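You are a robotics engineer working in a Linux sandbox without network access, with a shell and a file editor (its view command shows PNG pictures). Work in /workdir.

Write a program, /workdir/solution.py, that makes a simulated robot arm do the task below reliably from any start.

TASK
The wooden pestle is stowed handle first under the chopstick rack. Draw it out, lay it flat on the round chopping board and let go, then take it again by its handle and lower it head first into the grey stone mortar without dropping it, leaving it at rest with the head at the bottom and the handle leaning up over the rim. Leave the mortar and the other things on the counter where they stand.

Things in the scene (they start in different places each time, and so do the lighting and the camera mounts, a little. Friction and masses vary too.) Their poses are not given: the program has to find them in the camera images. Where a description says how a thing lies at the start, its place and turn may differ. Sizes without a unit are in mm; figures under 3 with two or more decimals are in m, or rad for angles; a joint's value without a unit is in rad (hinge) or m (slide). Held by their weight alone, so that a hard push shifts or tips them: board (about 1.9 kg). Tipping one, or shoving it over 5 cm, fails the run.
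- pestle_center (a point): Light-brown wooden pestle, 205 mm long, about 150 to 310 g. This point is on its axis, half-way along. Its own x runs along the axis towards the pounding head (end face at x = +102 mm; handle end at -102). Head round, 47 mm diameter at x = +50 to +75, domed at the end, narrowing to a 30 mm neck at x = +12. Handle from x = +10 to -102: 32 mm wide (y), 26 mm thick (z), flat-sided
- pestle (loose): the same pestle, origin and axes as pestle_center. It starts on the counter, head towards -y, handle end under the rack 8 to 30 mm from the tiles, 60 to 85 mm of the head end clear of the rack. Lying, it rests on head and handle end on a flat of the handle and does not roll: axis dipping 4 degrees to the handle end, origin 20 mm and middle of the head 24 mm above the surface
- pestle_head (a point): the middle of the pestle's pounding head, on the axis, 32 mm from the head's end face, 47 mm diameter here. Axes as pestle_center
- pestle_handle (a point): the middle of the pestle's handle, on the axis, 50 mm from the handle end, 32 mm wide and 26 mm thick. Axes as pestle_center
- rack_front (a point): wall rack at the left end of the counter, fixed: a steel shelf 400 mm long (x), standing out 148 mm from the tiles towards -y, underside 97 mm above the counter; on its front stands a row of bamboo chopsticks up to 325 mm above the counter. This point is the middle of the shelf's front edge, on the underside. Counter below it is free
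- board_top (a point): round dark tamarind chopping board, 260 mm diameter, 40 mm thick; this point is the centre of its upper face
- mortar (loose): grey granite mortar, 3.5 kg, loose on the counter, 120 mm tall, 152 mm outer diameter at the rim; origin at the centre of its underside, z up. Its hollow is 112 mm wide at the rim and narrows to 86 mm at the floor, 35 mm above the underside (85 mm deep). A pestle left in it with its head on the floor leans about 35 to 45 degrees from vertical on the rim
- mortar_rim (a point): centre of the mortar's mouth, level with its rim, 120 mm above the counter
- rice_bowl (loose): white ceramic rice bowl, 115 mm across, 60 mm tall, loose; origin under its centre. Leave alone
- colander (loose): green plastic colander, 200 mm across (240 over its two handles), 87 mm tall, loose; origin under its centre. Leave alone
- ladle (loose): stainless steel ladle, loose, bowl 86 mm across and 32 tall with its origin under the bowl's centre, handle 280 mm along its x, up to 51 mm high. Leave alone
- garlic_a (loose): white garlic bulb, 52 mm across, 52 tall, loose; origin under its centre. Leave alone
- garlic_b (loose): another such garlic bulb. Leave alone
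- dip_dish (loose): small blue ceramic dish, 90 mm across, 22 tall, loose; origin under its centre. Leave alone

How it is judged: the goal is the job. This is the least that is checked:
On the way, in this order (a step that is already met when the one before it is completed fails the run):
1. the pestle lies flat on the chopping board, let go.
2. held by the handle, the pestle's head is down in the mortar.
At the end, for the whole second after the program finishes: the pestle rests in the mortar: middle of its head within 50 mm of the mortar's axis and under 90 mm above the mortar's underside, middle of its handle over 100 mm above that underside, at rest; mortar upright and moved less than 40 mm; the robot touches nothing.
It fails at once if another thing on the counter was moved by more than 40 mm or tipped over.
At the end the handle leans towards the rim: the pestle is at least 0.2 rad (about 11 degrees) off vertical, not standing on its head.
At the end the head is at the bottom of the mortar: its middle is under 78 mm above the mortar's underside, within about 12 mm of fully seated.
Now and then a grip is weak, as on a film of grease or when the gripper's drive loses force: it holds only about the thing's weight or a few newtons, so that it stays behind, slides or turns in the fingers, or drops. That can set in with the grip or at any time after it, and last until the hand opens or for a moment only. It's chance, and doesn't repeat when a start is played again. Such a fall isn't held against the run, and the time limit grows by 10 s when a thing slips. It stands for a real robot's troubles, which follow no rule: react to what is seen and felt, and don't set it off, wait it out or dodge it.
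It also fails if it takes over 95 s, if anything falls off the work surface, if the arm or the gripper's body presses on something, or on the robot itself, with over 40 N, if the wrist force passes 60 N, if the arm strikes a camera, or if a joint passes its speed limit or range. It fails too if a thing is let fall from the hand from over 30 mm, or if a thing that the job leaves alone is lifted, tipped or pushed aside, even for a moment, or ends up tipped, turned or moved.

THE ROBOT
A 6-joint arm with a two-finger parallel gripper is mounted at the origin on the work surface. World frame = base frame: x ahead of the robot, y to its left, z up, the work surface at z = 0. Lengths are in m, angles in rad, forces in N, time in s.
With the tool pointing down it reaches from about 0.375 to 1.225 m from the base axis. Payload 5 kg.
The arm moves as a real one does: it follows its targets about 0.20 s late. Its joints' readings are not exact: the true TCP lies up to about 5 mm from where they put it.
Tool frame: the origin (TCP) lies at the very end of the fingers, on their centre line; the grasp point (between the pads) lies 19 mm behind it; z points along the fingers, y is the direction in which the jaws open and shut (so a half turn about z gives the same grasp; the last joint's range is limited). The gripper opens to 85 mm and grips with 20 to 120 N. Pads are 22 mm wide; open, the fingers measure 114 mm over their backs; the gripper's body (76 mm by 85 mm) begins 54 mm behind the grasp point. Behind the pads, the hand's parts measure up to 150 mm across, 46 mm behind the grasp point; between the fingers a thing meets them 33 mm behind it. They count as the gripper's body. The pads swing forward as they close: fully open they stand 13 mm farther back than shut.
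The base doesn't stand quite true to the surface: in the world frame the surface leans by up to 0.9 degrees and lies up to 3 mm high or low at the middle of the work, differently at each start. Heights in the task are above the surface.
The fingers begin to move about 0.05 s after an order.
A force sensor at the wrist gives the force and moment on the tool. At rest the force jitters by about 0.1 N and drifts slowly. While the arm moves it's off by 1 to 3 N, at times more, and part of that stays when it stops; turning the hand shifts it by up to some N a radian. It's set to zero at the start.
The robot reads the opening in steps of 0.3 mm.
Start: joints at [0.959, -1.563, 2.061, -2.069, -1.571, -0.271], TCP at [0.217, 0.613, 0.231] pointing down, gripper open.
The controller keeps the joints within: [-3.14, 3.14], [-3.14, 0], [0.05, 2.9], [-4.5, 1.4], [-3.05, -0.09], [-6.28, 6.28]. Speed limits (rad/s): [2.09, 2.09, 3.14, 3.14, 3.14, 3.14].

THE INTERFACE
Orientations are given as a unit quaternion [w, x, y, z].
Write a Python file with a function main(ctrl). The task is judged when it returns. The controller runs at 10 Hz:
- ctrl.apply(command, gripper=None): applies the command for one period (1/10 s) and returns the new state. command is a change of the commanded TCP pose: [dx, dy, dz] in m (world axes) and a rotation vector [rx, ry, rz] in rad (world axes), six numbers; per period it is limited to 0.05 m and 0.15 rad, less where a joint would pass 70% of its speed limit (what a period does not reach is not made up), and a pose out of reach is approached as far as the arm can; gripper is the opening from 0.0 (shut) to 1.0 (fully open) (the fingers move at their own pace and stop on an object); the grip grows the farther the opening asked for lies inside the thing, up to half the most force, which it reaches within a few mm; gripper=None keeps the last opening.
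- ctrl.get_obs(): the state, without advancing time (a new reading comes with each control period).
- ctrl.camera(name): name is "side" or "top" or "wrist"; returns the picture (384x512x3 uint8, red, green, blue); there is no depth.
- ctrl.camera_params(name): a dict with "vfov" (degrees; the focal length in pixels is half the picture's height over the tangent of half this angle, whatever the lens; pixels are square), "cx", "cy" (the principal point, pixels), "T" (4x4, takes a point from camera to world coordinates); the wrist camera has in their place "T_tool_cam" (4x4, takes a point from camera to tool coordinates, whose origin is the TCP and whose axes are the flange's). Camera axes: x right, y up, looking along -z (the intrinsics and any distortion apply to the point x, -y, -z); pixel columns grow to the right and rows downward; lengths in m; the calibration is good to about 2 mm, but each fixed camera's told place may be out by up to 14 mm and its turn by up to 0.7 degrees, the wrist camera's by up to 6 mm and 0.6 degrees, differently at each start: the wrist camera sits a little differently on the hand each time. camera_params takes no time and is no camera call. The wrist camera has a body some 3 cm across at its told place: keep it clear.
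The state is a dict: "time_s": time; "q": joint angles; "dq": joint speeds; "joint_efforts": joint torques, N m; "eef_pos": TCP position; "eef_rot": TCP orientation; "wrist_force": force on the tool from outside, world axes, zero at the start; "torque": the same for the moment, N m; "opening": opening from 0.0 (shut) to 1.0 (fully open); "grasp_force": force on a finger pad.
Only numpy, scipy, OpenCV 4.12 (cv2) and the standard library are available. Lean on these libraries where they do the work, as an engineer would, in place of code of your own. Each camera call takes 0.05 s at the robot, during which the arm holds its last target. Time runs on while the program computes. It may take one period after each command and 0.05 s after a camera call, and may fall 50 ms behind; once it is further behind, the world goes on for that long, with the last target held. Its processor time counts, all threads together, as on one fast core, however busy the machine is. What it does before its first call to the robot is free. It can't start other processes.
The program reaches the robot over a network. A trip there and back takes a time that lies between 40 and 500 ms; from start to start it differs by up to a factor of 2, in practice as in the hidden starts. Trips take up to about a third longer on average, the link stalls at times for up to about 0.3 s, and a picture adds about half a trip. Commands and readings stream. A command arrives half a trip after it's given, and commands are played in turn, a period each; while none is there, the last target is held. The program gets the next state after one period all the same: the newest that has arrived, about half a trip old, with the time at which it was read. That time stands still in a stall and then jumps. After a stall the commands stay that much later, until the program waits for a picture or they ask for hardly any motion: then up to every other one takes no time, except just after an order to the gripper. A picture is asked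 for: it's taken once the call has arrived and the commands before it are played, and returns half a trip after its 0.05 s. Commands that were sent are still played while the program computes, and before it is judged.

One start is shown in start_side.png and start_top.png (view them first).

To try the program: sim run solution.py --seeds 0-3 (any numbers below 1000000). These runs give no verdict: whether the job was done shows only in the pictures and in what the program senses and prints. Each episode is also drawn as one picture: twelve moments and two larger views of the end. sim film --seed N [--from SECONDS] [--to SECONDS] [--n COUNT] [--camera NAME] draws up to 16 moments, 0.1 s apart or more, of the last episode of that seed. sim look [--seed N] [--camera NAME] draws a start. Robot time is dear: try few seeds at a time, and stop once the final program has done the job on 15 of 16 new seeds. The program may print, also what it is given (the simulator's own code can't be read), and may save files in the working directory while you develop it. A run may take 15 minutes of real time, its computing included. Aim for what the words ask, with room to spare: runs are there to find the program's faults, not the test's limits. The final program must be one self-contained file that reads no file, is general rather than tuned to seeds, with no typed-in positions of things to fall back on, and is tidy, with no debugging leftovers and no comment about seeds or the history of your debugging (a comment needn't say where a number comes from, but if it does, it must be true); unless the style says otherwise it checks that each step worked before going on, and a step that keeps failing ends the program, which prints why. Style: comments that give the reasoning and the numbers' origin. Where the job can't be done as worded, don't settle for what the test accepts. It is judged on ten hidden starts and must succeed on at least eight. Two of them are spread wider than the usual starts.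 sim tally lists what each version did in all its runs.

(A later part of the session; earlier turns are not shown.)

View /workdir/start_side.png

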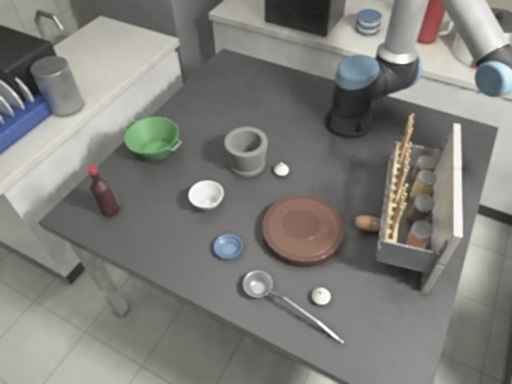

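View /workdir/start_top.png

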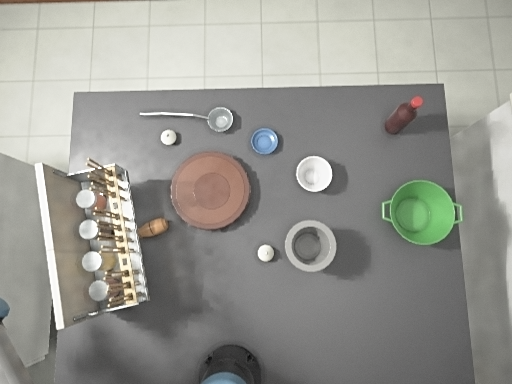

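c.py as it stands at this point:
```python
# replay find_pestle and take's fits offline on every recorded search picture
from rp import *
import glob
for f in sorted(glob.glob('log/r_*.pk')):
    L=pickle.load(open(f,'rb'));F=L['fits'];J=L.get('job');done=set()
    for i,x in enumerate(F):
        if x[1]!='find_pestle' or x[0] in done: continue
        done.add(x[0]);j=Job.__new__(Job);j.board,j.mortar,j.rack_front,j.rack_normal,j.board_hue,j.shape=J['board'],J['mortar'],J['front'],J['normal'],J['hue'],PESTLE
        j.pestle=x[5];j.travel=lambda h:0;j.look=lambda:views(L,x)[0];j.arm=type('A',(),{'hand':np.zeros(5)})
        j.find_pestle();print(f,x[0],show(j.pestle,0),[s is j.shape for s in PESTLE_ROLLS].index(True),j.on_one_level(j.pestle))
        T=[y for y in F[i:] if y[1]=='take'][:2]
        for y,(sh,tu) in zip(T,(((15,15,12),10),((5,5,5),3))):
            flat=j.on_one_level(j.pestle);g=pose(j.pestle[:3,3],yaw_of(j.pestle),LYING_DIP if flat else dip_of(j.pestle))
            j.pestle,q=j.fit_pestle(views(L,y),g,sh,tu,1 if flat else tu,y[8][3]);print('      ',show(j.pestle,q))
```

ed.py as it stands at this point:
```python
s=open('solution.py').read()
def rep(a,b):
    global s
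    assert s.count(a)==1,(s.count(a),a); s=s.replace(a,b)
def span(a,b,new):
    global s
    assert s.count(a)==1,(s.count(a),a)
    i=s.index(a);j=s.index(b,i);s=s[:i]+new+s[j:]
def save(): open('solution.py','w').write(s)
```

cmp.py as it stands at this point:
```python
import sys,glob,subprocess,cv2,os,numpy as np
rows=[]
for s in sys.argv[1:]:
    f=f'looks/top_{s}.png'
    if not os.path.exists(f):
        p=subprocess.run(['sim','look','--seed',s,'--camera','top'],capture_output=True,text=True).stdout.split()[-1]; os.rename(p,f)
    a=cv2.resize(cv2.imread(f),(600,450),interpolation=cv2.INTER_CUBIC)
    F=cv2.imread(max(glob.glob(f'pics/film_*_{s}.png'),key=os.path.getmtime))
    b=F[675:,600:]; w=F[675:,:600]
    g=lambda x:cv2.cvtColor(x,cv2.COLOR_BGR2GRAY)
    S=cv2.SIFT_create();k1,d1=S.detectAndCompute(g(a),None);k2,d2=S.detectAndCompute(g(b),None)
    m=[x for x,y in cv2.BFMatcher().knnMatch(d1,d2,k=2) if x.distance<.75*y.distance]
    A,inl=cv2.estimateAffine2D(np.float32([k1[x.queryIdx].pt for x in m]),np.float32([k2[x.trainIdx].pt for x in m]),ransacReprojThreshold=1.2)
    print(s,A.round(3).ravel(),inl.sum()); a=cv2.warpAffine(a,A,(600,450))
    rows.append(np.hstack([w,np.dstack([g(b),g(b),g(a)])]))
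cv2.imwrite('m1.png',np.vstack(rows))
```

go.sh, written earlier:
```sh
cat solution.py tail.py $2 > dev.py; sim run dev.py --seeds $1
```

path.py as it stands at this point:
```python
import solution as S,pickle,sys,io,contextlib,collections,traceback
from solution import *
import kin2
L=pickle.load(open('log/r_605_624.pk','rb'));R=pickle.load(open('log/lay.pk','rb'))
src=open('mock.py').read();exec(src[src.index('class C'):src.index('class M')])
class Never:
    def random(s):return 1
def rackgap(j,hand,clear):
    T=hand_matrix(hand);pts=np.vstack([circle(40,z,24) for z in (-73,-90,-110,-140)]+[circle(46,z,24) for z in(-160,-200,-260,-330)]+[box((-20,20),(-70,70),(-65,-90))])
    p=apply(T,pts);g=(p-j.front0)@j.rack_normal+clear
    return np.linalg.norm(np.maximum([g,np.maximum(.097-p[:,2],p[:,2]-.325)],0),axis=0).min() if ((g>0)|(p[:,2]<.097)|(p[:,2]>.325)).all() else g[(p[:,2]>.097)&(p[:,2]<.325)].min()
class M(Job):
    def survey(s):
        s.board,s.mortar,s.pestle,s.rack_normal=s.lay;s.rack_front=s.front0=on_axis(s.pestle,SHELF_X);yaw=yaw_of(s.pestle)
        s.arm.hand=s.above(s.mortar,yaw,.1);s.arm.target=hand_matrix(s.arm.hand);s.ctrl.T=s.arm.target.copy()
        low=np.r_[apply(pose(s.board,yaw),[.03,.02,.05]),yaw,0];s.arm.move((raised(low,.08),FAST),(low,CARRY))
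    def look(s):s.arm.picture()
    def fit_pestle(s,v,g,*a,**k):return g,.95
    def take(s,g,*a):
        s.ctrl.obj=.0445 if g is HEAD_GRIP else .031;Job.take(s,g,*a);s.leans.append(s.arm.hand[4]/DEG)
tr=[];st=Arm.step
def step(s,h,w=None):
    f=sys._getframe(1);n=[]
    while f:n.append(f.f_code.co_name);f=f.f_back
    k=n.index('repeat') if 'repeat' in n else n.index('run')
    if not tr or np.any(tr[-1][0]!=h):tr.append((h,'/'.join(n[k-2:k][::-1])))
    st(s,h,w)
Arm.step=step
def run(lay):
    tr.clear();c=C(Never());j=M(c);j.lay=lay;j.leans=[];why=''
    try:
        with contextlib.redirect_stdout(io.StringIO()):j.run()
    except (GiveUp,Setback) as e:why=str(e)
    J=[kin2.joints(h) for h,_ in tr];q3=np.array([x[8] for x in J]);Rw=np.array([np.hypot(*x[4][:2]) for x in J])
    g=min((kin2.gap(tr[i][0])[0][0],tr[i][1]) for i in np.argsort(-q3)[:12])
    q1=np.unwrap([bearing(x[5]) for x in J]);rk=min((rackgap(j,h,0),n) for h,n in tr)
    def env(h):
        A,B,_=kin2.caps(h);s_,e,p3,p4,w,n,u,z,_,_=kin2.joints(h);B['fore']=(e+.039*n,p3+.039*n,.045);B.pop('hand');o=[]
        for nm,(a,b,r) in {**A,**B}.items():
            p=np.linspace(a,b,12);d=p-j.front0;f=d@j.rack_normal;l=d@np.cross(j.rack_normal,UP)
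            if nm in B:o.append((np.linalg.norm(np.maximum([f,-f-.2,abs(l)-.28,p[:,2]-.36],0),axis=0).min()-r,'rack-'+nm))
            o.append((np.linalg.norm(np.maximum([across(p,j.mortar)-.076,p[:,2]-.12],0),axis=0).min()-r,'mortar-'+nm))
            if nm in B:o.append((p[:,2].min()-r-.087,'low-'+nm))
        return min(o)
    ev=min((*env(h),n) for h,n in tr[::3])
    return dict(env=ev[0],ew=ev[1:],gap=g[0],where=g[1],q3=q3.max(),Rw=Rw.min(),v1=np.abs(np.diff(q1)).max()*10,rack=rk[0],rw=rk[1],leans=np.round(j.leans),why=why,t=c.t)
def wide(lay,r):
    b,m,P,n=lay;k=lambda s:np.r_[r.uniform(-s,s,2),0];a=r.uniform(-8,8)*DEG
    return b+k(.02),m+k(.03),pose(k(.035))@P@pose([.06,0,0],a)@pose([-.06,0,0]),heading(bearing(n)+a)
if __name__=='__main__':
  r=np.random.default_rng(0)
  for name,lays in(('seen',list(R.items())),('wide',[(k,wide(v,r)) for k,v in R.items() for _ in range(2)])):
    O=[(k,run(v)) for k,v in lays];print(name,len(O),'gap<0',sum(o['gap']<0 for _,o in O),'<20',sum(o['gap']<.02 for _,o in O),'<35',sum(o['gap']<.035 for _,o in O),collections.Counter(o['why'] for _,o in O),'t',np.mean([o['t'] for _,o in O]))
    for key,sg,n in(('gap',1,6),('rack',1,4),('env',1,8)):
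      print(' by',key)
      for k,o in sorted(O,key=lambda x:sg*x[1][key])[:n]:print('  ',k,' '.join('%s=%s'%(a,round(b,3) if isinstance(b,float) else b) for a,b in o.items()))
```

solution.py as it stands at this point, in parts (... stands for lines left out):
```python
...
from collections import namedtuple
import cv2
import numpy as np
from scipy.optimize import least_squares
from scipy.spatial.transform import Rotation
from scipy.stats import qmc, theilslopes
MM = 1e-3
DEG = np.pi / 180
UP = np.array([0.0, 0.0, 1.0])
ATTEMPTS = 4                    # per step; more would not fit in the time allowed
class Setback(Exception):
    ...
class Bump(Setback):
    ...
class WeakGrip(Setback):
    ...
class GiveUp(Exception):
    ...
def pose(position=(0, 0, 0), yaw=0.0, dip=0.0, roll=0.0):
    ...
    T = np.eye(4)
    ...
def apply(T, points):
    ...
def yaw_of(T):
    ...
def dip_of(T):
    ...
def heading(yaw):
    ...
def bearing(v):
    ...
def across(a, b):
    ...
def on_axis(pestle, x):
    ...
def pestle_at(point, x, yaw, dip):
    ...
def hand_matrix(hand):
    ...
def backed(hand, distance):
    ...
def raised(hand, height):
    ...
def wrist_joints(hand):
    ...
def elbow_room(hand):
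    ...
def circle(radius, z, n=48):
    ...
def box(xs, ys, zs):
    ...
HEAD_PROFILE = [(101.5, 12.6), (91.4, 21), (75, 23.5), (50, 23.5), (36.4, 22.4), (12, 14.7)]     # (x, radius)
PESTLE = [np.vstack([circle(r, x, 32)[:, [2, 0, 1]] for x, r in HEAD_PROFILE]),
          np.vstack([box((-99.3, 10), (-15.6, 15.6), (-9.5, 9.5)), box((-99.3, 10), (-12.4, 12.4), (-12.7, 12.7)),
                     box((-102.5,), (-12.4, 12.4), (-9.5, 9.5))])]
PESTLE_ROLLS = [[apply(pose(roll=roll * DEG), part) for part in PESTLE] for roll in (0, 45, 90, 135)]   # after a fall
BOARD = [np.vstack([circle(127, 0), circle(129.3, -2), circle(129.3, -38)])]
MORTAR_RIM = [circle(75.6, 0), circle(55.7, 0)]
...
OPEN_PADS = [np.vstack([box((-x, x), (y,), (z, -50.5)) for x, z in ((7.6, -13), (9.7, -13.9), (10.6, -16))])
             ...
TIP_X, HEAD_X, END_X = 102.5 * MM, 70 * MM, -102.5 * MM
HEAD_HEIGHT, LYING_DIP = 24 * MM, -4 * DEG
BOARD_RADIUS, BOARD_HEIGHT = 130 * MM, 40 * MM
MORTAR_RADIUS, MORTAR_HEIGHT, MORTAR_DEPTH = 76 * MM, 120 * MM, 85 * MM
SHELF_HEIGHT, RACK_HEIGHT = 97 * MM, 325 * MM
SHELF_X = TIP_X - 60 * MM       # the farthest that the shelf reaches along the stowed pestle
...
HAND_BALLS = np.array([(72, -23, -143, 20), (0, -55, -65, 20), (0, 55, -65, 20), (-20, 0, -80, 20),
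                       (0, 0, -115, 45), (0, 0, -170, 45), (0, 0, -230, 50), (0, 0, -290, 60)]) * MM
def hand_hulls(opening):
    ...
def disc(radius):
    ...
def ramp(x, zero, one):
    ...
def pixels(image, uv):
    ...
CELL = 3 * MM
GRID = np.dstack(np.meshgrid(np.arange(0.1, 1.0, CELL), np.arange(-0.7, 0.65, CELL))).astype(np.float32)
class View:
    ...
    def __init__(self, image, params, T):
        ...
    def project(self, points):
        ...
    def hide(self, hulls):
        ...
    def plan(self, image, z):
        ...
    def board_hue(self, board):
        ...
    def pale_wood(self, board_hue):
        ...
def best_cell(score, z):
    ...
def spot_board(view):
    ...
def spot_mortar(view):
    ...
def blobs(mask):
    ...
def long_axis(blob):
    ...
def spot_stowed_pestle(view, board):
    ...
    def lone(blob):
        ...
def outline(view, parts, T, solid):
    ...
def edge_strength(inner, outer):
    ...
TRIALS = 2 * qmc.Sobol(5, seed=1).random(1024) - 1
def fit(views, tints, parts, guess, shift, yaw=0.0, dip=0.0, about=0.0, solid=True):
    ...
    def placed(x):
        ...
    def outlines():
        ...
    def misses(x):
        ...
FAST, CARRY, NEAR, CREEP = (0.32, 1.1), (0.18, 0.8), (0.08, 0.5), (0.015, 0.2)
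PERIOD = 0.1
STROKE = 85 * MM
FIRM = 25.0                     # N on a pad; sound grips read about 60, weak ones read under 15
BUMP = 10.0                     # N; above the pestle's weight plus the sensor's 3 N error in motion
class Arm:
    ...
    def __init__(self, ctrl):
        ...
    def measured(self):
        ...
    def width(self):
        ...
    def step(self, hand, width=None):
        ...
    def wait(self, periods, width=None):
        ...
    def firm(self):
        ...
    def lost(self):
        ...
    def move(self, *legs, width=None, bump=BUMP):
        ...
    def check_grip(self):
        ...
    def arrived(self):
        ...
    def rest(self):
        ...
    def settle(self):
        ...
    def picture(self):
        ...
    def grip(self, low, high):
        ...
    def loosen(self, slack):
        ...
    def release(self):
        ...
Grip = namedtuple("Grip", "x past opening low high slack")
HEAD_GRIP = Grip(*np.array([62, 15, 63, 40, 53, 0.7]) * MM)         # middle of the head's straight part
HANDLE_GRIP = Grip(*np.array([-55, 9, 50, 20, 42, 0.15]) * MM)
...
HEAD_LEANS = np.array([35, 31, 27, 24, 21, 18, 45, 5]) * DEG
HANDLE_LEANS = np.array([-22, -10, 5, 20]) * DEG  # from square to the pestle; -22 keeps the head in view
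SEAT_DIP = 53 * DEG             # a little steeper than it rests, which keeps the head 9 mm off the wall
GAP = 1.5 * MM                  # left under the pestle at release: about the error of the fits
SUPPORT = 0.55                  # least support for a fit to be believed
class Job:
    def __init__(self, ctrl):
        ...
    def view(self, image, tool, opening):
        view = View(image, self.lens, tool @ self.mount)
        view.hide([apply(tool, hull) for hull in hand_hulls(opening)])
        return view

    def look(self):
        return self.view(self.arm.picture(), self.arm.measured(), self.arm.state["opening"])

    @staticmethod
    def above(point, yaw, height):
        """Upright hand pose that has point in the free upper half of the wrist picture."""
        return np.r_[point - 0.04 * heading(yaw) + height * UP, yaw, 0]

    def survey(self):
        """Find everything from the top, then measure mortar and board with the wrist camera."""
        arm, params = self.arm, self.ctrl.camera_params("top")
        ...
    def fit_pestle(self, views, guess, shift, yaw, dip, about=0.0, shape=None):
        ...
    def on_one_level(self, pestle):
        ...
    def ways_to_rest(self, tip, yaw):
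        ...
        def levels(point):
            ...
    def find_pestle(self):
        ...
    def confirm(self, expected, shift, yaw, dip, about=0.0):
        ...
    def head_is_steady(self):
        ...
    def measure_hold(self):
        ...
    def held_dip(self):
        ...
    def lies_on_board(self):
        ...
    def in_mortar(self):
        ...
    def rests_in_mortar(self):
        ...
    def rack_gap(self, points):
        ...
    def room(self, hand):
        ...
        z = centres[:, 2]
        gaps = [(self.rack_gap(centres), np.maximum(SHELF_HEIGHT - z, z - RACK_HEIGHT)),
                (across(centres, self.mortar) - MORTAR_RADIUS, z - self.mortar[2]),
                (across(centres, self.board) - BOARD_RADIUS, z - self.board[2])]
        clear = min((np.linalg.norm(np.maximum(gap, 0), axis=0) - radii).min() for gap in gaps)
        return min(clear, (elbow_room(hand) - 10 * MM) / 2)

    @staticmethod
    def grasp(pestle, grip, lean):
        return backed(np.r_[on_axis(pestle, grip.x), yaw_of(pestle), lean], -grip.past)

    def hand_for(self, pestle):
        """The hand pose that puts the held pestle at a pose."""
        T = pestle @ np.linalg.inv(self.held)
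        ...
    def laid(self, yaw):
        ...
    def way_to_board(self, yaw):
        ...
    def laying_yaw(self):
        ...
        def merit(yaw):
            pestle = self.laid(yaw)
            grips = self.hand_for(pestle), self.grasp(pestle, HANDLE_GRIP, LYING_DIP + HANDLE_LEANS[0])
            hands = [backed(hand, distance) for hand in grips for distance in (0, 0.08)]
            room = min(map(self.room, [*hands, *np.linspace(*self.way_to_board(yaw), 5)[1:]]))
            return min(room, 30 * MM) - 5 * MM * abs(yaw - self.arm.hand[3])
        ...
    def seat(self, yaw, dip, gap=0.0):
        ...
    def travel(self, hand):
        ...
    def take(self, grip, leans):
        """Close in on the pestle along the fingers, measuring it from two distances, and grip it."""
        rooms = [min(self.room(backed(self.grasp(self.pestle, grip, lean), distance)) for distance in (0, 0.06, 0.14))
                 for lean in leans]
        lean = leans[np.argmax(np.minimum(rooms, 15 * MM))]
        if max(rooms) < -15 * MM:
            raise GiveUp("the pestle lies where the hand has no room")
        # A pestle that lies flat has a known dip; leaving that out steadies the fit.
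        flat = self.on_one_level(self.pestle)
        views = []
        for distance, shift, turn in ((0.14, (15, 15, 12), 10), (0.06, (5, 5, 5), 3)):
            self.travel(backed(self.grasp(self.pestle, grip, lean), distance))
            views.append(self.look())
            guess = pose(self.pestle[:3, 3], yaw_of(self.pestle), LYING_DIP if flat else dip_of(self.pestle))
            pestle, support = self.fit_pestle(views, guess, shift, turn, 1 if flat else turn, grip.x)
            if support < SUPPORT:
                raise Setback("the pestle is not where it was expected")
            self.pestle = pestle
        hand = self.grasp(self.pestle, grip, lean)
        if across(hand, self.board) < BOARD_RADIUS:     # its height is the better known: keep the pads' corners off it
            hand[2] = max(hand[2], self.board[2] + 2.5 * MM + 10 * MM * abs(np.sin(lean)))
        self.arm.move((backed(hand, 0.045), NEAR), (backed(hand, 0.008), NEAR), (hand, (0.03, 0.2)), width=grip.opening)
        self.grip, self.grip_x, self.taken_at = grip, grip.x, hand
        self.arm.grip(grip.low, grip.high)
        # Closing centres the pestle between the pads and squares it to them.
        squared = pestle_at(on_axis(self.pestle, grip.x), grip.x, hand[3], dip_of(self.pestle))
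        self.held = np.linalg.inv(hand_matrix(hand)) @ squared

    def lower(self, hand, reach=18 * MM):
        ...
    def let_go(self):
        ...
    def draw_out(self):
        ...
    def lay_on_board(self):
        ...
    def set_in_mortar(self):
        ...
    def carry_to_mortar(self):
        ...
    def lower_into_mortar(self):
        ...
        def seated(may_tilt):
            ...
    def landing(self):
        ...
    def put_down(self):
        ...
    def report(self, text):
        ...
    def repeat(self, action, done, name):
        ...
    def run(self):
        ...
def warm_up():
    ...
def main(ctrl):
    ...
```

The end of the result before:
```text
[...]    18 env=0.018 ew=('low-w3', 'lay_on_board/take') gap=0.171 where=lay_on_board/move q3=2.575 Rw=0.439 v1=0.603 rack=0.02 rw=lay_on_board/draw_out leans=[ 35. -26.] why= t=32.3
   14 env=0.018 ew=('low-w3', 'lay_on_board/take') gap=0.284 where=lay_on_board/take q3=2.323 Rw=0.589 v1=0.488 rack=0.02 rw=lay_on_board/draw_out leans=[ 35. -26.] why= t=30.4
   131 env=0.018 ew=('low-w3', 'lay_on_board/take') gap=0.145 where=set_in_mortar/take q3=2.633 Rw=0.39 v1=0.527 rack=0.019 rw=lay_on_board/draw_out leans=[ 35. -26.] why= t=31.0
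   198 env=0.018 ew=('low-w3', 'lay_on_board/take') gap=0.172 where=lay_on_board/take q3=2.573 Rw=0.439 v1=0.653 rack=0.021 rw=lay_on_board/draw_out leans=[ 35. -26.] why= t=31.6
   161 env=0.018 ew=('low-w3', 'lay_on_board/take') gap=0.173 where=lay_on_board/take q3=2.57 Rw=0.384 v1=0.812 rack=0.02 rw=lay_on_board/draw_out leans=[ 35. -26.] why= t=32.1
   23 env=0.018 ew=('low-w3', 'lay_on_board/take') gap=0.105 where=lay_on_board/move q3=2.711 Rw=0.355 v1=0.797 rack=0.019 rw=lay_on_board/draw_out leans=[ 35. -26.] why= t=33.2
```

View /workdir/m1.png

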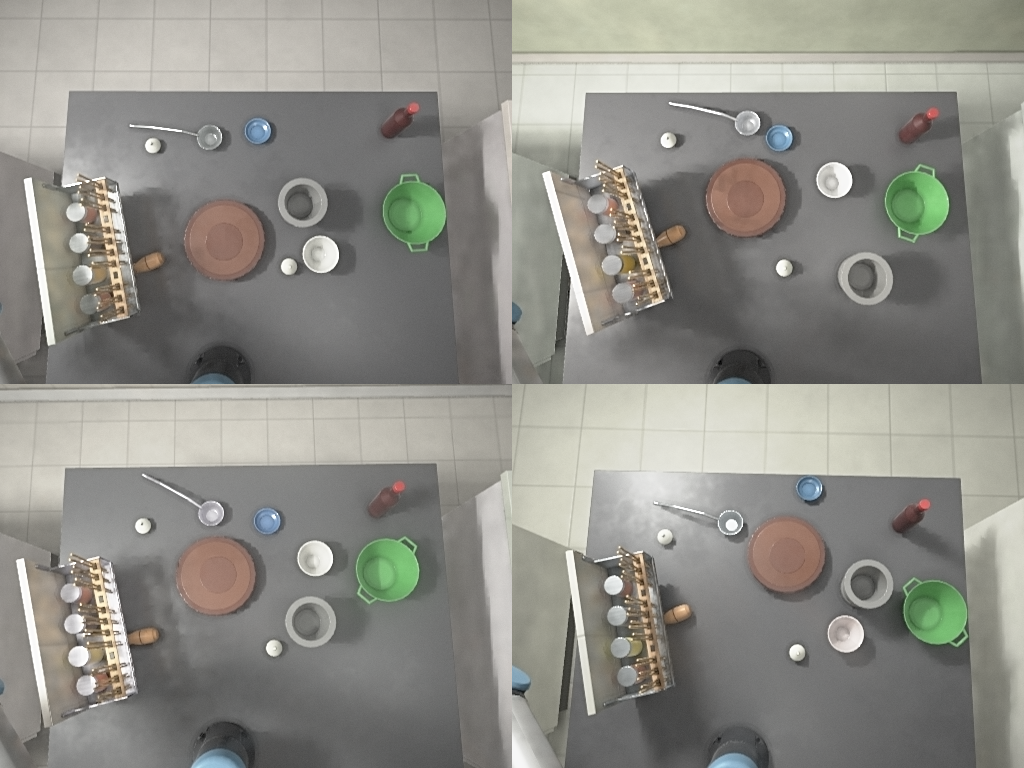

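```bash
cd /workdir && cat > c.py <<'E'
from solution import *
import pickle,glob
p=pickle.load(open(sorted(glob.glob('log/p0*'))[0],'rb'))['top'][0]
T=np.array(p['T']);f=192/np.tan(p['vfov']*DEG/2);print(T[:3,3])
def bp(u,v,z):
    d=T[:3,:3]@[(u-p['cx'])/f,-(v-p['cy'])/f,-1];P=T[:3,3]+d*(z-T[2,3])/d[2];return P.round(3),round(np.hypot(*P[:2]),3),round(bearing(P)/DEG)
print(bp(139,314,.11),bp(161,297,.11),bp(136,311,.11),bp(164,300,.11))
E
python3 c.py
```

```text
[ 0.37737232 -0.10318576  1.24318667]
(array([0.202, 0.266, 0.11 ]), np.float64(0.334), 53) (array([0.25 , 0.202, 0.11 ]), np.float64(0.321), 39) (array([0.211, 0.275, 0.11 ]), np.float64(0.346), 52) (array([0.241, 0.193, 0.11 ]), np.float64(0.309), 39)
```

```bash
cd /workdir && python3 - <<'E'
from ed import *
span('''            grips = self.hand_for(pestle), self.grasp''','''            return min(room, 30 * MM)''','''            first, second = (self.room_to_grip(self.grasp(pestle, HANDLE_GRIP, LYING_DIP + lean))
                             for lean in HANDLE_LEANS[:2])
            room = min(self.room_to_grip(self.hand_for(pestle)), max(first, min(second, 20 * MM)),
                       *map(self.room, np.linspace(*self.way_to_board(yaw), 5)[1:]))
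''')
rep('''        rooms = [min(self.room(backed(self.grasp(self.pestle, grip, lean), distance)) for distance in (0, 0.06, 0.14))
                 for lean in leans]
''','''        rooms = [self.room_to_grip(self.grasp(self.pestle, grip, lean)) for lean in leans]
''')
rep('''    @staticmethod
    def grasp(''','''    def room_to_grip(self, hand):
        """Least room at a grip and on the way in along the fingers."""
        return min(self.room(backed(hand, distance)) for distance in (0, 0.06, 0.14))

    @staticmethod
    def grasp(''')
save()
s=open('path.py').read().replace(",('env',1,8)",",('env',1,1)").replace("'t',np.mean","collections.Counter(tuple(o['leans']) for _,o in O),'t',np.mean")
open('path.py','w').write(s)
E
python3 path.py | cut -c1-420 | sed 's/np.float64//g'; python3 - <<'E'
import time,path
from solution import *
j=path.M(path.C(path.Never()));j.lay=path.R[1002];j.leans=[];j.survey();j.take(HEAD_GRIP,HEAD_LEANS)
t=time.time();j.laying_yaw();print(time.time()-t)
E
```

```text
seen 125 gap<0 0 <20 0 <35 3 Counter({'': 125}) Counter({((35.0), (-26.0)): 114, ((35.0), (-14.0)): 4, ((27.0), (-26.0)): 2, ((31.0), (-26.0)): 2, ((31.0), (-14.0)): 2, ((24.0), (-26.0)): 1}) t 31.209600000000172
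 by gap
   1002 env=0.03 ew=('low-w3', 'lay_on_board/take') gap=0.026 where=lay_on_board/take q3=2.846 Rw=0.252 v1=0.789 rack=0.011 rw=lay_on_board/draw_out leans=[ 27. -26.] why= t=31.2
   11 env=0.029 ew=('low-w3', 'lay_on_board/take') gap=0.03 where=lay_on_board/take q3=2.838 Rw=0.25 v1=0.453 rack=0.01 rw=lay_on_board/draw_out leans=[ 27. -26.] why= t=33.0
   172 env=0.033 ew=('low-w3', 'lay_on_board/take') gap=0.03 where=lay_on_board/take q3=2.839 Rw=0.249 v1=1.105 rack=0.009 rw=lay_on_board/take leans=[ 24. -26.] why= t=30.7
   130 env=0.025 ew=('low-w3', 'lay_on_board/take') gap=0.036 where=lay_on_board/move q3=2.824 Rw=0.244 v1=1.104 rack=0.013 rw=lay_on_board/draw_out leans=[ 31. -26.] why= t=31.1
   2 env=0.018 ew=('low-w3', 'lay_on_board/take') gap=0.051 where=lay_on_board/draw_out q3=2.809 Rw=0.298 v1=0.675 rack=0.019 rw=lay_on_board/draw_out leans=[ 35. -26.] why= t=31.3
   121 env=0.018 ew=('low-w3', 'lay_on_board/take') gap=0.055 where=set_in_mortar/take q3=2.798 Rw=0.301 v1=0.71 rack=0.021 rw=lay_on_board/draw_out leans=[ 35. -14.] why= t=31.3
 by rack
   197 env=0.018 ew=('low-w3', 'lay_on_board/take') gap=0.231 where=set_in_mortar/take q3=2.445 Rw=0.511 v1=0.685 rack=0.007 rw=lay_on_board/draw_out leans=[ 35. -26.] why= t=30.9
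   172 env=0.033 ew=('low-w3', 'lay_on_board/take') gap=0.03 where=lay_on_board/take q3=2.839 Rw=0.249 v1=1.105 rack=0.009 rw=lay_on_board/take leans=[ 24. -26.] why= t=30.7
   11 env=0.029 ew=('low-w3', 'lay_on_board/take') gap=0.03 where=lay_on_board/take q3=2.838 Rw=0.25 v1=0.453 rack=0.01 rw=lay_on_board/draw_out leans=[ 27. -26.] why= t=33.0
   1002 env=0.03 ew=('low-w3', 'lay_on_board/take') gap=0.026 where=lay_on_board/take q3=2.846 Rw=0.252 v1=0.789 rack=0.011 rw=lay_on_board/draw_out leans=[ 27. -26.] why= t=31.2
 by env
   186 env=0.018 ew=('low-w3', 'lay_on_board/take') gap=0.138 where=lay_on_board/move q3=2.645 Rw=0.392 v1=0.87 rack=0.02 rw=lay_on_board/draw_out leans=[ 35. -26.] why= t=31.3
wide 250 gap<0 0 <20 0 <35 3 Counter({'': 250}) Counter({((35.0), (-26.0)): 222, ((35.0), (-14.0)): 7, ((31.0), (-26.0)): 7, ((24.0), (-26.0)): 5, ((27.0), (-26.0)): 3, ((31.0), (-14.0)): 3, ((24.0), (-14.0)): 2, ((35.0), (16.0)): 1}) t 31.269600000000175
 by gap
   11 env=0.034 ew=('low-w3', 'lay_on_board/take') gap=0.023 where=lay_on_board/take q3=2.85 Rw=0.238 v1=0.544 rack=0.007 rw=lay_on_board/take leans=[ 24. -26.] why= t=33.5
   1002 env=0.033 ew=('low-w3', 'lay_on_board/take') gap=0.03 where=lay_on_board/take q3=2.839 Rw=0.248 v1=0.503 rack=0.008 rw=lay_on_board/take leans=[ 24. -26.] why= t=33.4
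   172 env=0.029 ew=('low-w3', 'lay_on_board/take') gap=0.03 where=lay_on_board/take q3=2.838 Rw=0.245 v1=1.093 rack=0.012 rw=lay_on_board/draw_out leans=[ 27. -26.] why= t=31.1
   172 env=0.033 ew=('low-w3', 'lay_on_board/take') gap=0.035 where=lay_on_board/take q3=2.83 Rw=0.249 v1=1.214 rack=0.009 rw=lay_on_board/take leans=[ 24. -26.] why= t=31.0
   1002 env=0.029 ew=('low-w3', 'lay_on_board/take') gap=0.038 where=lay_on_board/take q3=2.825 Rw=0.264 v1=0.694 rack=0.011 rw=lay_on_board/draw_out leans=[ 27. -26.] why= t=31.0
   11 env=0.033 ew=('low-w3', 'lay_on_board/take') gap=0.039 where=lay_on_board/take q3=2.821 Rw=0.253 v1=0.636 rack=0.007 rw=lay_on_board/take leans=[ 24. -26.] why= t=32.9
 by rack
   197 env=0.019 ew=('low-w3', 'lay_on_board/take') gap=0.243 where=set_in_mortar/take q3=2.417 Rw=0.512 v1=0.709 rack=0.007 rw=lay_on_board/draw_out leans=[ 35. -26.] why= t=30.9
   197 env=0.018 ew=('low-w3', 'lay_on_board/take') gap=0.235 where=set_in_mortar/take q3=2.436 Rw=0.52 v1=0.666 rack=0.007 rw=lay_on_board/draw_out leans=[ 35. -26.] why= t=31.0
   11 env=0.034 ew=('low-w3', 'lay_on_board/take') gap=0.023 where=lay_on_board/take q3=2.85 Rw=0.238 v1=0.544 rack=0.007 rw=lay_on_board/take leans=[ 24. -26.] why= t=33.5
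   11 env=0.033 ew=('low-w3', 'lay_on_board/take') gap=0.039 where=lay_on_board/take q3=2.821 Rw=0.253 v1=0.636 rack=0.007 rw=lay_on_board/take leans=[ 24. -26.] why= t=32.9
 by env
   170 env=0.018 ew=('low-w3', 'lay_on_board/take') gap=0.096 where=lay_on_board/move q3=2.73 Rw=0.342 v1=0.801 rack=0.015 rw=lay_on_board/draw_out leans=[ 35. -26.] why= t=32.0
Traceback (most recent call last):
  File "<stdin>", line 3, in <module>
  File "/workdir/path.py", line 16, in survey
    low=np.r_[apply(pose(s.board,yaw),[.03,.02,.05]),yaw,0];s.arm.move((raised(low,.08),FAST),(low,CARRY))
                                                            ~~~~~~~~~~^^^^^^^^^^^^^^^^^^^^^^^^^^^^^^^^^^^^
  File "/workdir/solution.py", line 462, in move
    self.step(hand, width)
    ~~~~~~~~~^^^^^^^^^^^^^
  File "/workdir/path.py", line 25, in step
    k=n.index('repeat') if 'repeat' in n else n.index('run')
                                              ~~~~~~~^^^^^^^
ValueError: 'run' is not in list
```

```bash
cd /workdir && python3 mock.py; sh go.sh 1002,11,172,121
```

```text
Counter({'ok': 276, "GiveUp('after 4 attempts the pestle is not flat on the board')": 13, "GiveUp('there is no safe place for the pestle, which is still in the hand')": 6, "GiveUp('the pestle lies where the hand has no room')": 3, "GiveUp('after 4 attempts the pestle is not resting in the mortar')": 2})
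seed 1002: ran (47.36 s, 0.8 s of it while the program computed)
  peaks (forces smoothed over 0.04 s; joint_speed as a share of its limit): {'wrist_N': 14.05, 'joint_speed': 0.48}
  printed:
      0.0 spot_board p=[612.4 -64.3  40. ] yaw 0.0 dip -0.0 q=0.93 d=[5.4 2.7 0. ] ddip -0.0
      7.6 survey p=[-1.9  1.1 -2.9] yaw 0.1 dip -0.0 q=0.71 d=[-1.9  1.1 -2.9] ddip -0.0
      7.6 survey p=[605.9 -53.4  44.4] yaw 0.0 dip -0.0 q=0.91 d=[-6.5 10.9  4.4] ddip -0.0
      7.6 survey p=[ 562.3 -296.3  125.4] yaw 0.0 dip -0.0 q=0.93 d=[ 0.8 -0.2  1. ] ddip -0.0
      log 605_562 hue 17.93082
      9.9 take p=[400.6 296.3  23.8] yaw -124.6 dip -3.6 q=0.95 d=[-4.3  2.8  2.3] ddip 0.4
      11.2 take p=[402.5 296.6  20.3] yaw -124.4 dip -3.5 q=0.75 d=[-1.6  1.5 -3.8] ddip 0.5
      16.1 head_is_steady p=[311.8 164.3  93.5] yaw -124.4 dip -17.2 q=0.96 d=[ 0.7  0.1 -0.8] ddip -0.2
      19.1 head_is_steady p=[605.2 -53.4 117.4] yaw -164.4 dip -4.8 q=0.91 d=[ 0.2  0.1 -0.1] ddip -0.8
      25.6 confirm p=[607.2 -52.3  64.9] yaw -164.1 dip -4.8 q=0.99 d=[-1.5 -0.6  1.5] ddip -0.8
    26.0 s: the pestle is flat on the board.
      27.2 take p=[606.9 -52.2  63.4] yaw -163.9 dip -3.9 q=0.97 d=[ 0.1 -0.3 -1.4] ddip 0.1
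      28.4 take p=[606.  -52.   61.1] yaw -163.8 dip -4.5 q=0.98 d=[ 0.6 -0.6 -2.8] ddip -0.5
      31.6 measure_hold p=[606.2 -51.9  87.6] yaw -163.8 dip -4.0 q=0.79 d=[-0.1 -0.   2.2] ddip 0.6
      31.6 measure_hold p=[606.3 -51.9  87.6] yaw -163.8 dip -3.9 q=0.81 d=[-12.2   0.    2.3] ddip 0.6
      31.6 measure_hold p=[606.3 -51.9  87.7] yaw -163.8 dip -3.9 q=0.81 d=[-12.6   0.    2.3] ddip -9.4
      31.6 measure_hold p=[605.3 -50.9  83.3] yaw -163.8 dip 5.0 q=0.58 d=[-13.3  -1.2   6.3] ddip -10.5
      31.6 measure_hold p=[611.3 -48.6  75.2] yaw -163.8 dip 15.0 q=0.49 d=[-19.3  -1.7   5.1] ddip -10.5
      31.6 measure_hold p=[597.5 -52.7  67.3] yaw -163.8 dip 25.0 q=0.35 d=[-6.3 -1.7 15. ] ddip -10.5
      31.6 measure_hold p=[614.4 -48.3  24.1] yaw -163.8 dip 51.1 q=0.27 d=[ 6.3 -1.1 -2.3] ddip 5.6
      31.6 measure_hold p=[606.3 -51.9  87.6] yaw -163.8 dip -3.9 q=0.82 d=[-0.  0.  0.] ddip 0.0
      37.1 measure_hold p=[ 532.4 -280.1  255.9] yaw -27.8 dip 52.5 q=0.89 d=[ 0.3  0.3 -0.7] ddip -0.5
      39.3 measure_hold p=[ 531.6 -280.1  148.4] yaw -27.8 dip 51.9 q=0.94 d=[-0.2 -0.  -1.7] ddip -1.1
      45.5 confirm p=[ 530.1 -278.2  113.7] yaw -27.1 dip 43.2 q=0.95 d=[ 4.   1.6 -5.6] ddip -5.8
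    45.9 s: the pestle is resting in the mortar.
seed 11: ran (48.96 s, 0.8 s of it while the program computed)
  peaks (forces smoothed over 0.04 s; joint_speed as a share of its limit): {'wrist_N': 10.51, 'joint_speed': 0.54}
  printed:
      0.0 spot_board p=[533.6  -3.3  40. ] yaw 0.0 dip -0.0 q=0.97 d=[4.6 3.7 0. ] ddip -0.0
      7.9 survey p=[-6.1  2.8  1.5] yaw 0.1 dip -0.0 q=0.60 d=[-6.1  2.8  1.5] ddip -0.0
      7.9 survey p=[551.2  -5.3  38.1] yaw 0.0 dip -0.0 q=0.90 d=[17.6 -2.  -1.9] ddip -0.0
      7.9 survey p=[ 589.1 -394.6  120.5] yaw 0.0 dip -0.0 q=0.92 d=[-2.6 -1.6  2.4] ddip -0.0
      log 551_589 hue 17.741766
      9.9 take p=[439.9 317.6  16.6] yaw -136.8 dip -3.8 q=0.96 d=[-8.4 -2.4  2. ] ddip 0.2
      12.7 take p=[441.  317.8  15. ] yaw -136.8 dip -3.6 q=0.94 d=[-1.   0.6 -2. ] ddip 0.4
      17.6 head_is_steady p=[324.4 208.   87.9] yaw -136.8 dip -17.0 q=0.88 d=[ 0.2  0.4 -1.2] ddip 0.0
      20.5 head_is_steady p=[551.   -4.9 109.3] yaw 163.2 dip -5.6 q=0.95 d=[-0.4 -0.2 -1.1] ddip -1.5
      27.1 confirm p=[549.6  -4.4  58.9] yaw 163.2 dip -4.5 q=1.00 d=[ 1.7 -0.3  1.6] ddip -0.5
    27.5 s: the pestle is flat on the board.
      28.7 take p=[547.9  -3.9  57.9] yaw 162.8 dip -2.7 q=1.00 d=[1.7 0.4 0. ] ddip 1.3
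      29.8 take p=[547.6  -3.9  56.7] yaw 162.9 dip -2.9 q=0.99 d=[ 0.2 -0.  -0.2] ddip 1.1
      33.0 measure_hold p=[548.2  -4.3  82.3] yaw 162.9 dip -3.0 q=0.90 d=[-0.7  0.2  0.7] ddip -0.1
      38.9 measure_hold p=[ 561.  -375.1  252.5] yaw -33.8 dip 52.8 q=0.95 d=[-0.5  0.5 -0.1] ddip -0.2
      41.0 measure_hold p=[ 560.9 -375.7  144.1] yaw -33.8 dip 52.6 q=0.94 d=[-0.4  0.  -0. ] ddip -0.4
      47.1 confirm p=[ 564.2 -379.   120.4] yaw -33.5 dip 47.0 q=0.97 d=[ 0.5 -0.6  3.1] ddip -2.0
    47.5 s: the pestle is resting in the mortar.
seed 172: ran (42.92 s, 0.59 s of it while the program computed)
  peaks (forces smoothed over 0.04 s; joint_speed as a share of its limit): {'wrist_N': 12.41, 'joint_speed': 0.49}
  printed:
      0.0 spot_board p=[432.9 -68.3  40. ] yaw 0.0 dip -0.0 q=1.00 d=[-0.1  1.7  0. ] ddip -0.0
      7.0 survey p=[-2.5 -0.   3.6] yaw 0.2 dip -0.0 q=0.68 d=[-2.5 -0.   3.6] ddip -0.0
      7.0 survey p=[432.1 -82.3  38.7] yaw 0.0 dip -0.0 q=0.83 d=[ -0.7 -14.   -1.3] ddip -0.0
      7.0 survey p=[ 445.9 -316.1  122. ] yaw 0.0 dip -0.0 q=1.00 d=[-4.4 -1.1  3.3] ddip -0.0
      log 432_445 hue 18.999058
      9.0 take p=[367.  329.5  20. ] yaw -108.4 dip -2.5 q=1.00 d=[-3.2  2.4  3. ] ddip 1.5
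      10.0 take p=[368.  330.5  14.8] yaw -108.4 dip -4.2 q=0.92 d=[-1.5  0.7 -4.9] ddip -0.2
      14.7 head_is_steady p=[318.4 179.5  89.3] yaw -108.4 dip -16.7 q=0.90 d=[-0.5  0.7 -0.4] ddip 0.3
      17.2 head_is_steady p=[431.6 -82.3 112.2] yaw -128.3 dip -4.7 q=0.85 d=[0.3 0.  0.2] ddip -0.7
      23.5 confirm p=[433.9 -82.2  62. ] yaw -127.8 dip -5.4 q=0.98 d=[-1.1  1.3  4.2] ddip -1.4
    23.8 s: the pestle is flat on the board.
      25.0 take p=[434.8 -81.7  62.6] yaw -127.7 dip -3.8 q=0.99 d=[-0.9  0.2  0.9] ddip 0.2
      26.1 take p=[434.2 -81.9  61.2] yaw -127.7 dip -3.8 q=0.97 d=[ 0.5 -0.3 -1.2] ddip 0.2
      29.0 measure_hold p=[434.8 -81.3  85.4] yaw -127.7 dip -4.5 q=0.97 d=[-0.9  0.2 -1.3] ddip -0.7
      33.3 measure_hold p=[ 418.2 -296.   252. ] yaw -35.4 dip 53.1 q=0.93 d=[ 0.1  0.2 -0.2] ddip 0.1
      35.1 measure_hold p=[ 417.8 -296.1  145.5] yaw -35.3 dip 52.1 q=0.97 d=[-0.4  0.  -1. ] ddip -0.9
      41.2 confirm p=[ 420.8 -298.2  121.2] yaw -35.0 dip 45.5 q=0.97 d=[0.1 0.4 3.4] ddip -3.5
    41.5 s: the pestle is resting in the mortar.
seed 121: ran (45.34 s, 0.55 s of it while the program computed)
  peaks (forces smoothed over 0.04 s; joint_speed as a share of its limit): {'wrist_N': 11.24, 'joint_speed': 0.5}
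  printed:
      0.0 spot_board p=[462.    7.8  40. ] yaw 0.0 dip -0.0 q=0.98 d=[-1.   2.8  0. ] ddip -0.0
      7.5 survey p=[1.8 4.7 0.1] yaw 0.1 dip -0.0 q=0.70 d=[1.8 4.7 0.1] ddip -0.0
      7.5 survey p=[476.5  16.1  44. ] yaw 0.0 dip -0.0 q=0.85 d=[14.5  8.2  4. ] ddip -0.0
      7.5 survey p=[ 439.6 -335.3  124.2] yaw 0.0 dip -0.0 q=0.98 d=[ 1.1 -3.6  0.2] ddip -0.0
      log 476_439 hue 18.5646
      9.4 take p=[601.2 275.7  23.8] yaw -80.0 dip -4.5 q=0.95 d=[-5.5  1.9  3.8] ddip -0.5
      10.6 take p=[601.4 274.4  23.1] yaw -80.0 dip -4.0 q=0.91 d=[ 1.3 -0.  -0.7] ddip -0.0
      15.3 head_is_steady p=[629.4 118.1  97.6] yaw -80.0 dip -17.0 q=0.78 d=[-0.7  0.6  0.1] ddip 0.0
      18.1 head_is_steady p=[476.3  15.7 113.9] yaw -140.0 dip -7.7 q=0.65 d=[-0.2  0.3 -0.1] ddip -3.7
      25.0 confirm p=[478.6  17.7  67. ] yaw -139.6 dip -5.3 q=1.00 d=[-2.5  0.   4.1] ddip -1.3
    25.4 s: the pestle is flat on the board.
      26.3 take p=[478.6  17.8  66.3] yaw -139.7 dip -3.8 q=1.00 d=[-0.1  0.  -0.5] ddip 0.2
      27.4 take p=[478.4  17.7  66.3] yaw -139.7 dip -3.8 q=0.99 d=[0.2 0.1 0.1] ddip 0.2
      30.4 measure_hold p=[479.5  18.1  90.6] yaw -139.7 dip -4.4 q=0.96 d=[-1.2  0.5 -0.9] ddip -0.5
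      34.9 measure_hold p=[ 412.5 -314.2  253.5] yaw -37.4 dip 52.4 q=0.97 d=[-0.2  0.1 -0.8] ddip -0.5
      36.8 measure_hold p=[ 413.1 -315.   147.6] yaw -37.3 dip 53.1 q=0.97 d=[0.2 0.1 0.8] ddip 0.1
      43.6 confirm p=[ 418.7 -316.2  127.1] yaw -35.8 dip 46.2 q=0.92 d=[-1.1  3.9  6.9] ddip -2.8
    43.9 s: the pestle is resting in the mortar.
seed 11 drawn, picture: /workdir/pics/film_47_11.png
seed 121 drawn, picture: /workdir/pics/film_47_121.png
seed 172 drawn, picture: /workdir/pics/film_47_172.png
seed 1002 drawn, picture: /workdir/pics/film_47_1002.png
4 run
```

```bash
cd /workdir && awk 'length>120{print NR}' solution.py; md5sum solution.py; sim run solution.py --seeds 2000-2003 | grep -v drawn; python3 cmp.py 2000 2001 2002 2003 >/dev/null
```

View /workdir/m1.png

```text
debd80d17307f6df16c8a8ae67e4eacf  solution.py
seed 2000: ran (43.58 s, 0.54 s of it while the program computed)
  peaks (forces smoothed over 0.04 s; joint_speed as a share of its limit): {'wrist_N': 10.98, 'joint_speed': 0.38}
  printed:
    24.6 s: the pestle is flat on the board.
    42.2 s: the pestle is resting in the mortar.
seed 2001: ran (60.07 s, 1.23 s of it while the program computed)
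  peaks (forces smoothed over 0.04 s; joint_speed as a share of its limit): {'wrist_N': 11.34, 'joint_speed': 0.36}
  printed:
    15.6 s: the pestle moved in the fingers.
    40.1 s: the pestle is flat on the board.
    58.6 s: the pestle is resting in the mortar.
seed 2002: ran (44.23 s, 0.32 s of it while the program computed)
  peaks (forces smoothed over 0.04 s; joint_speed as a share of its limit): {'wrist_N': 12.64, 'joint_speed': 0.45}
  printed:
    24.3 s: the pestle is flat on the board.
    42.9 s: the pestle is resting in the mortar.
seed 2003: ran (45.08 s, 0.46 s of it while the program computed)
  peaks (forces smoothed over 0.04 s; joint_speed as a share of its limit): {'wrist_N': 10.97, 'joint_speed': 0.44}
  printed:
    24.8 s: the pestle is flat on the board.
    43.7 s: the pestle is resting in the mortar.
4 run
```

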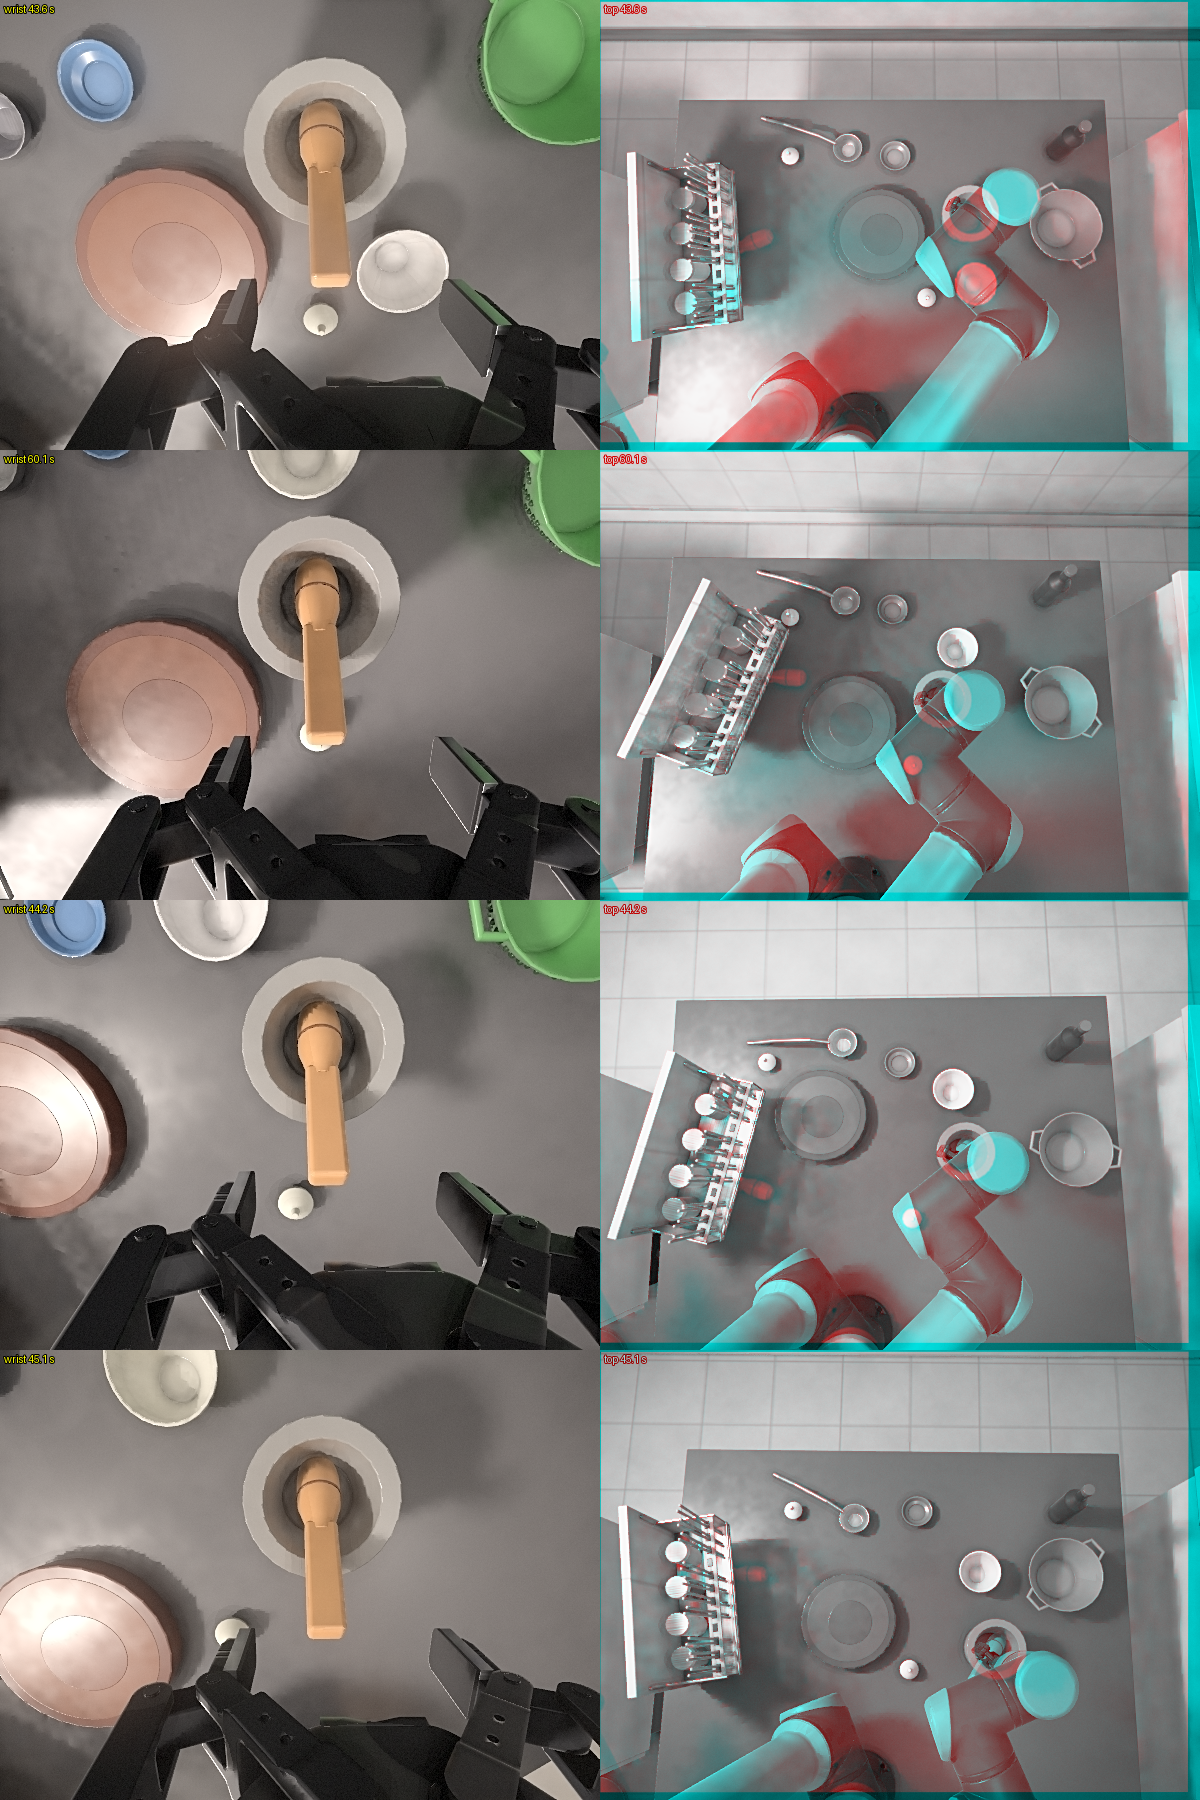

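```bash
cd /workdir && sim film --seed 2001 --from 12.5 --to 27.5 --n 16 --camera side;  sim film --seed 2001 --from 12.5 --to 23.5 --n 12 --camera wrist
```

```text
picture: /workdir/pics/part_2_2001.png
picture: /workdir/pics/part_3_2001.png
```

View /workdir/pics/part_2_2001.png

View /workdir/pics/part_3_2001.png

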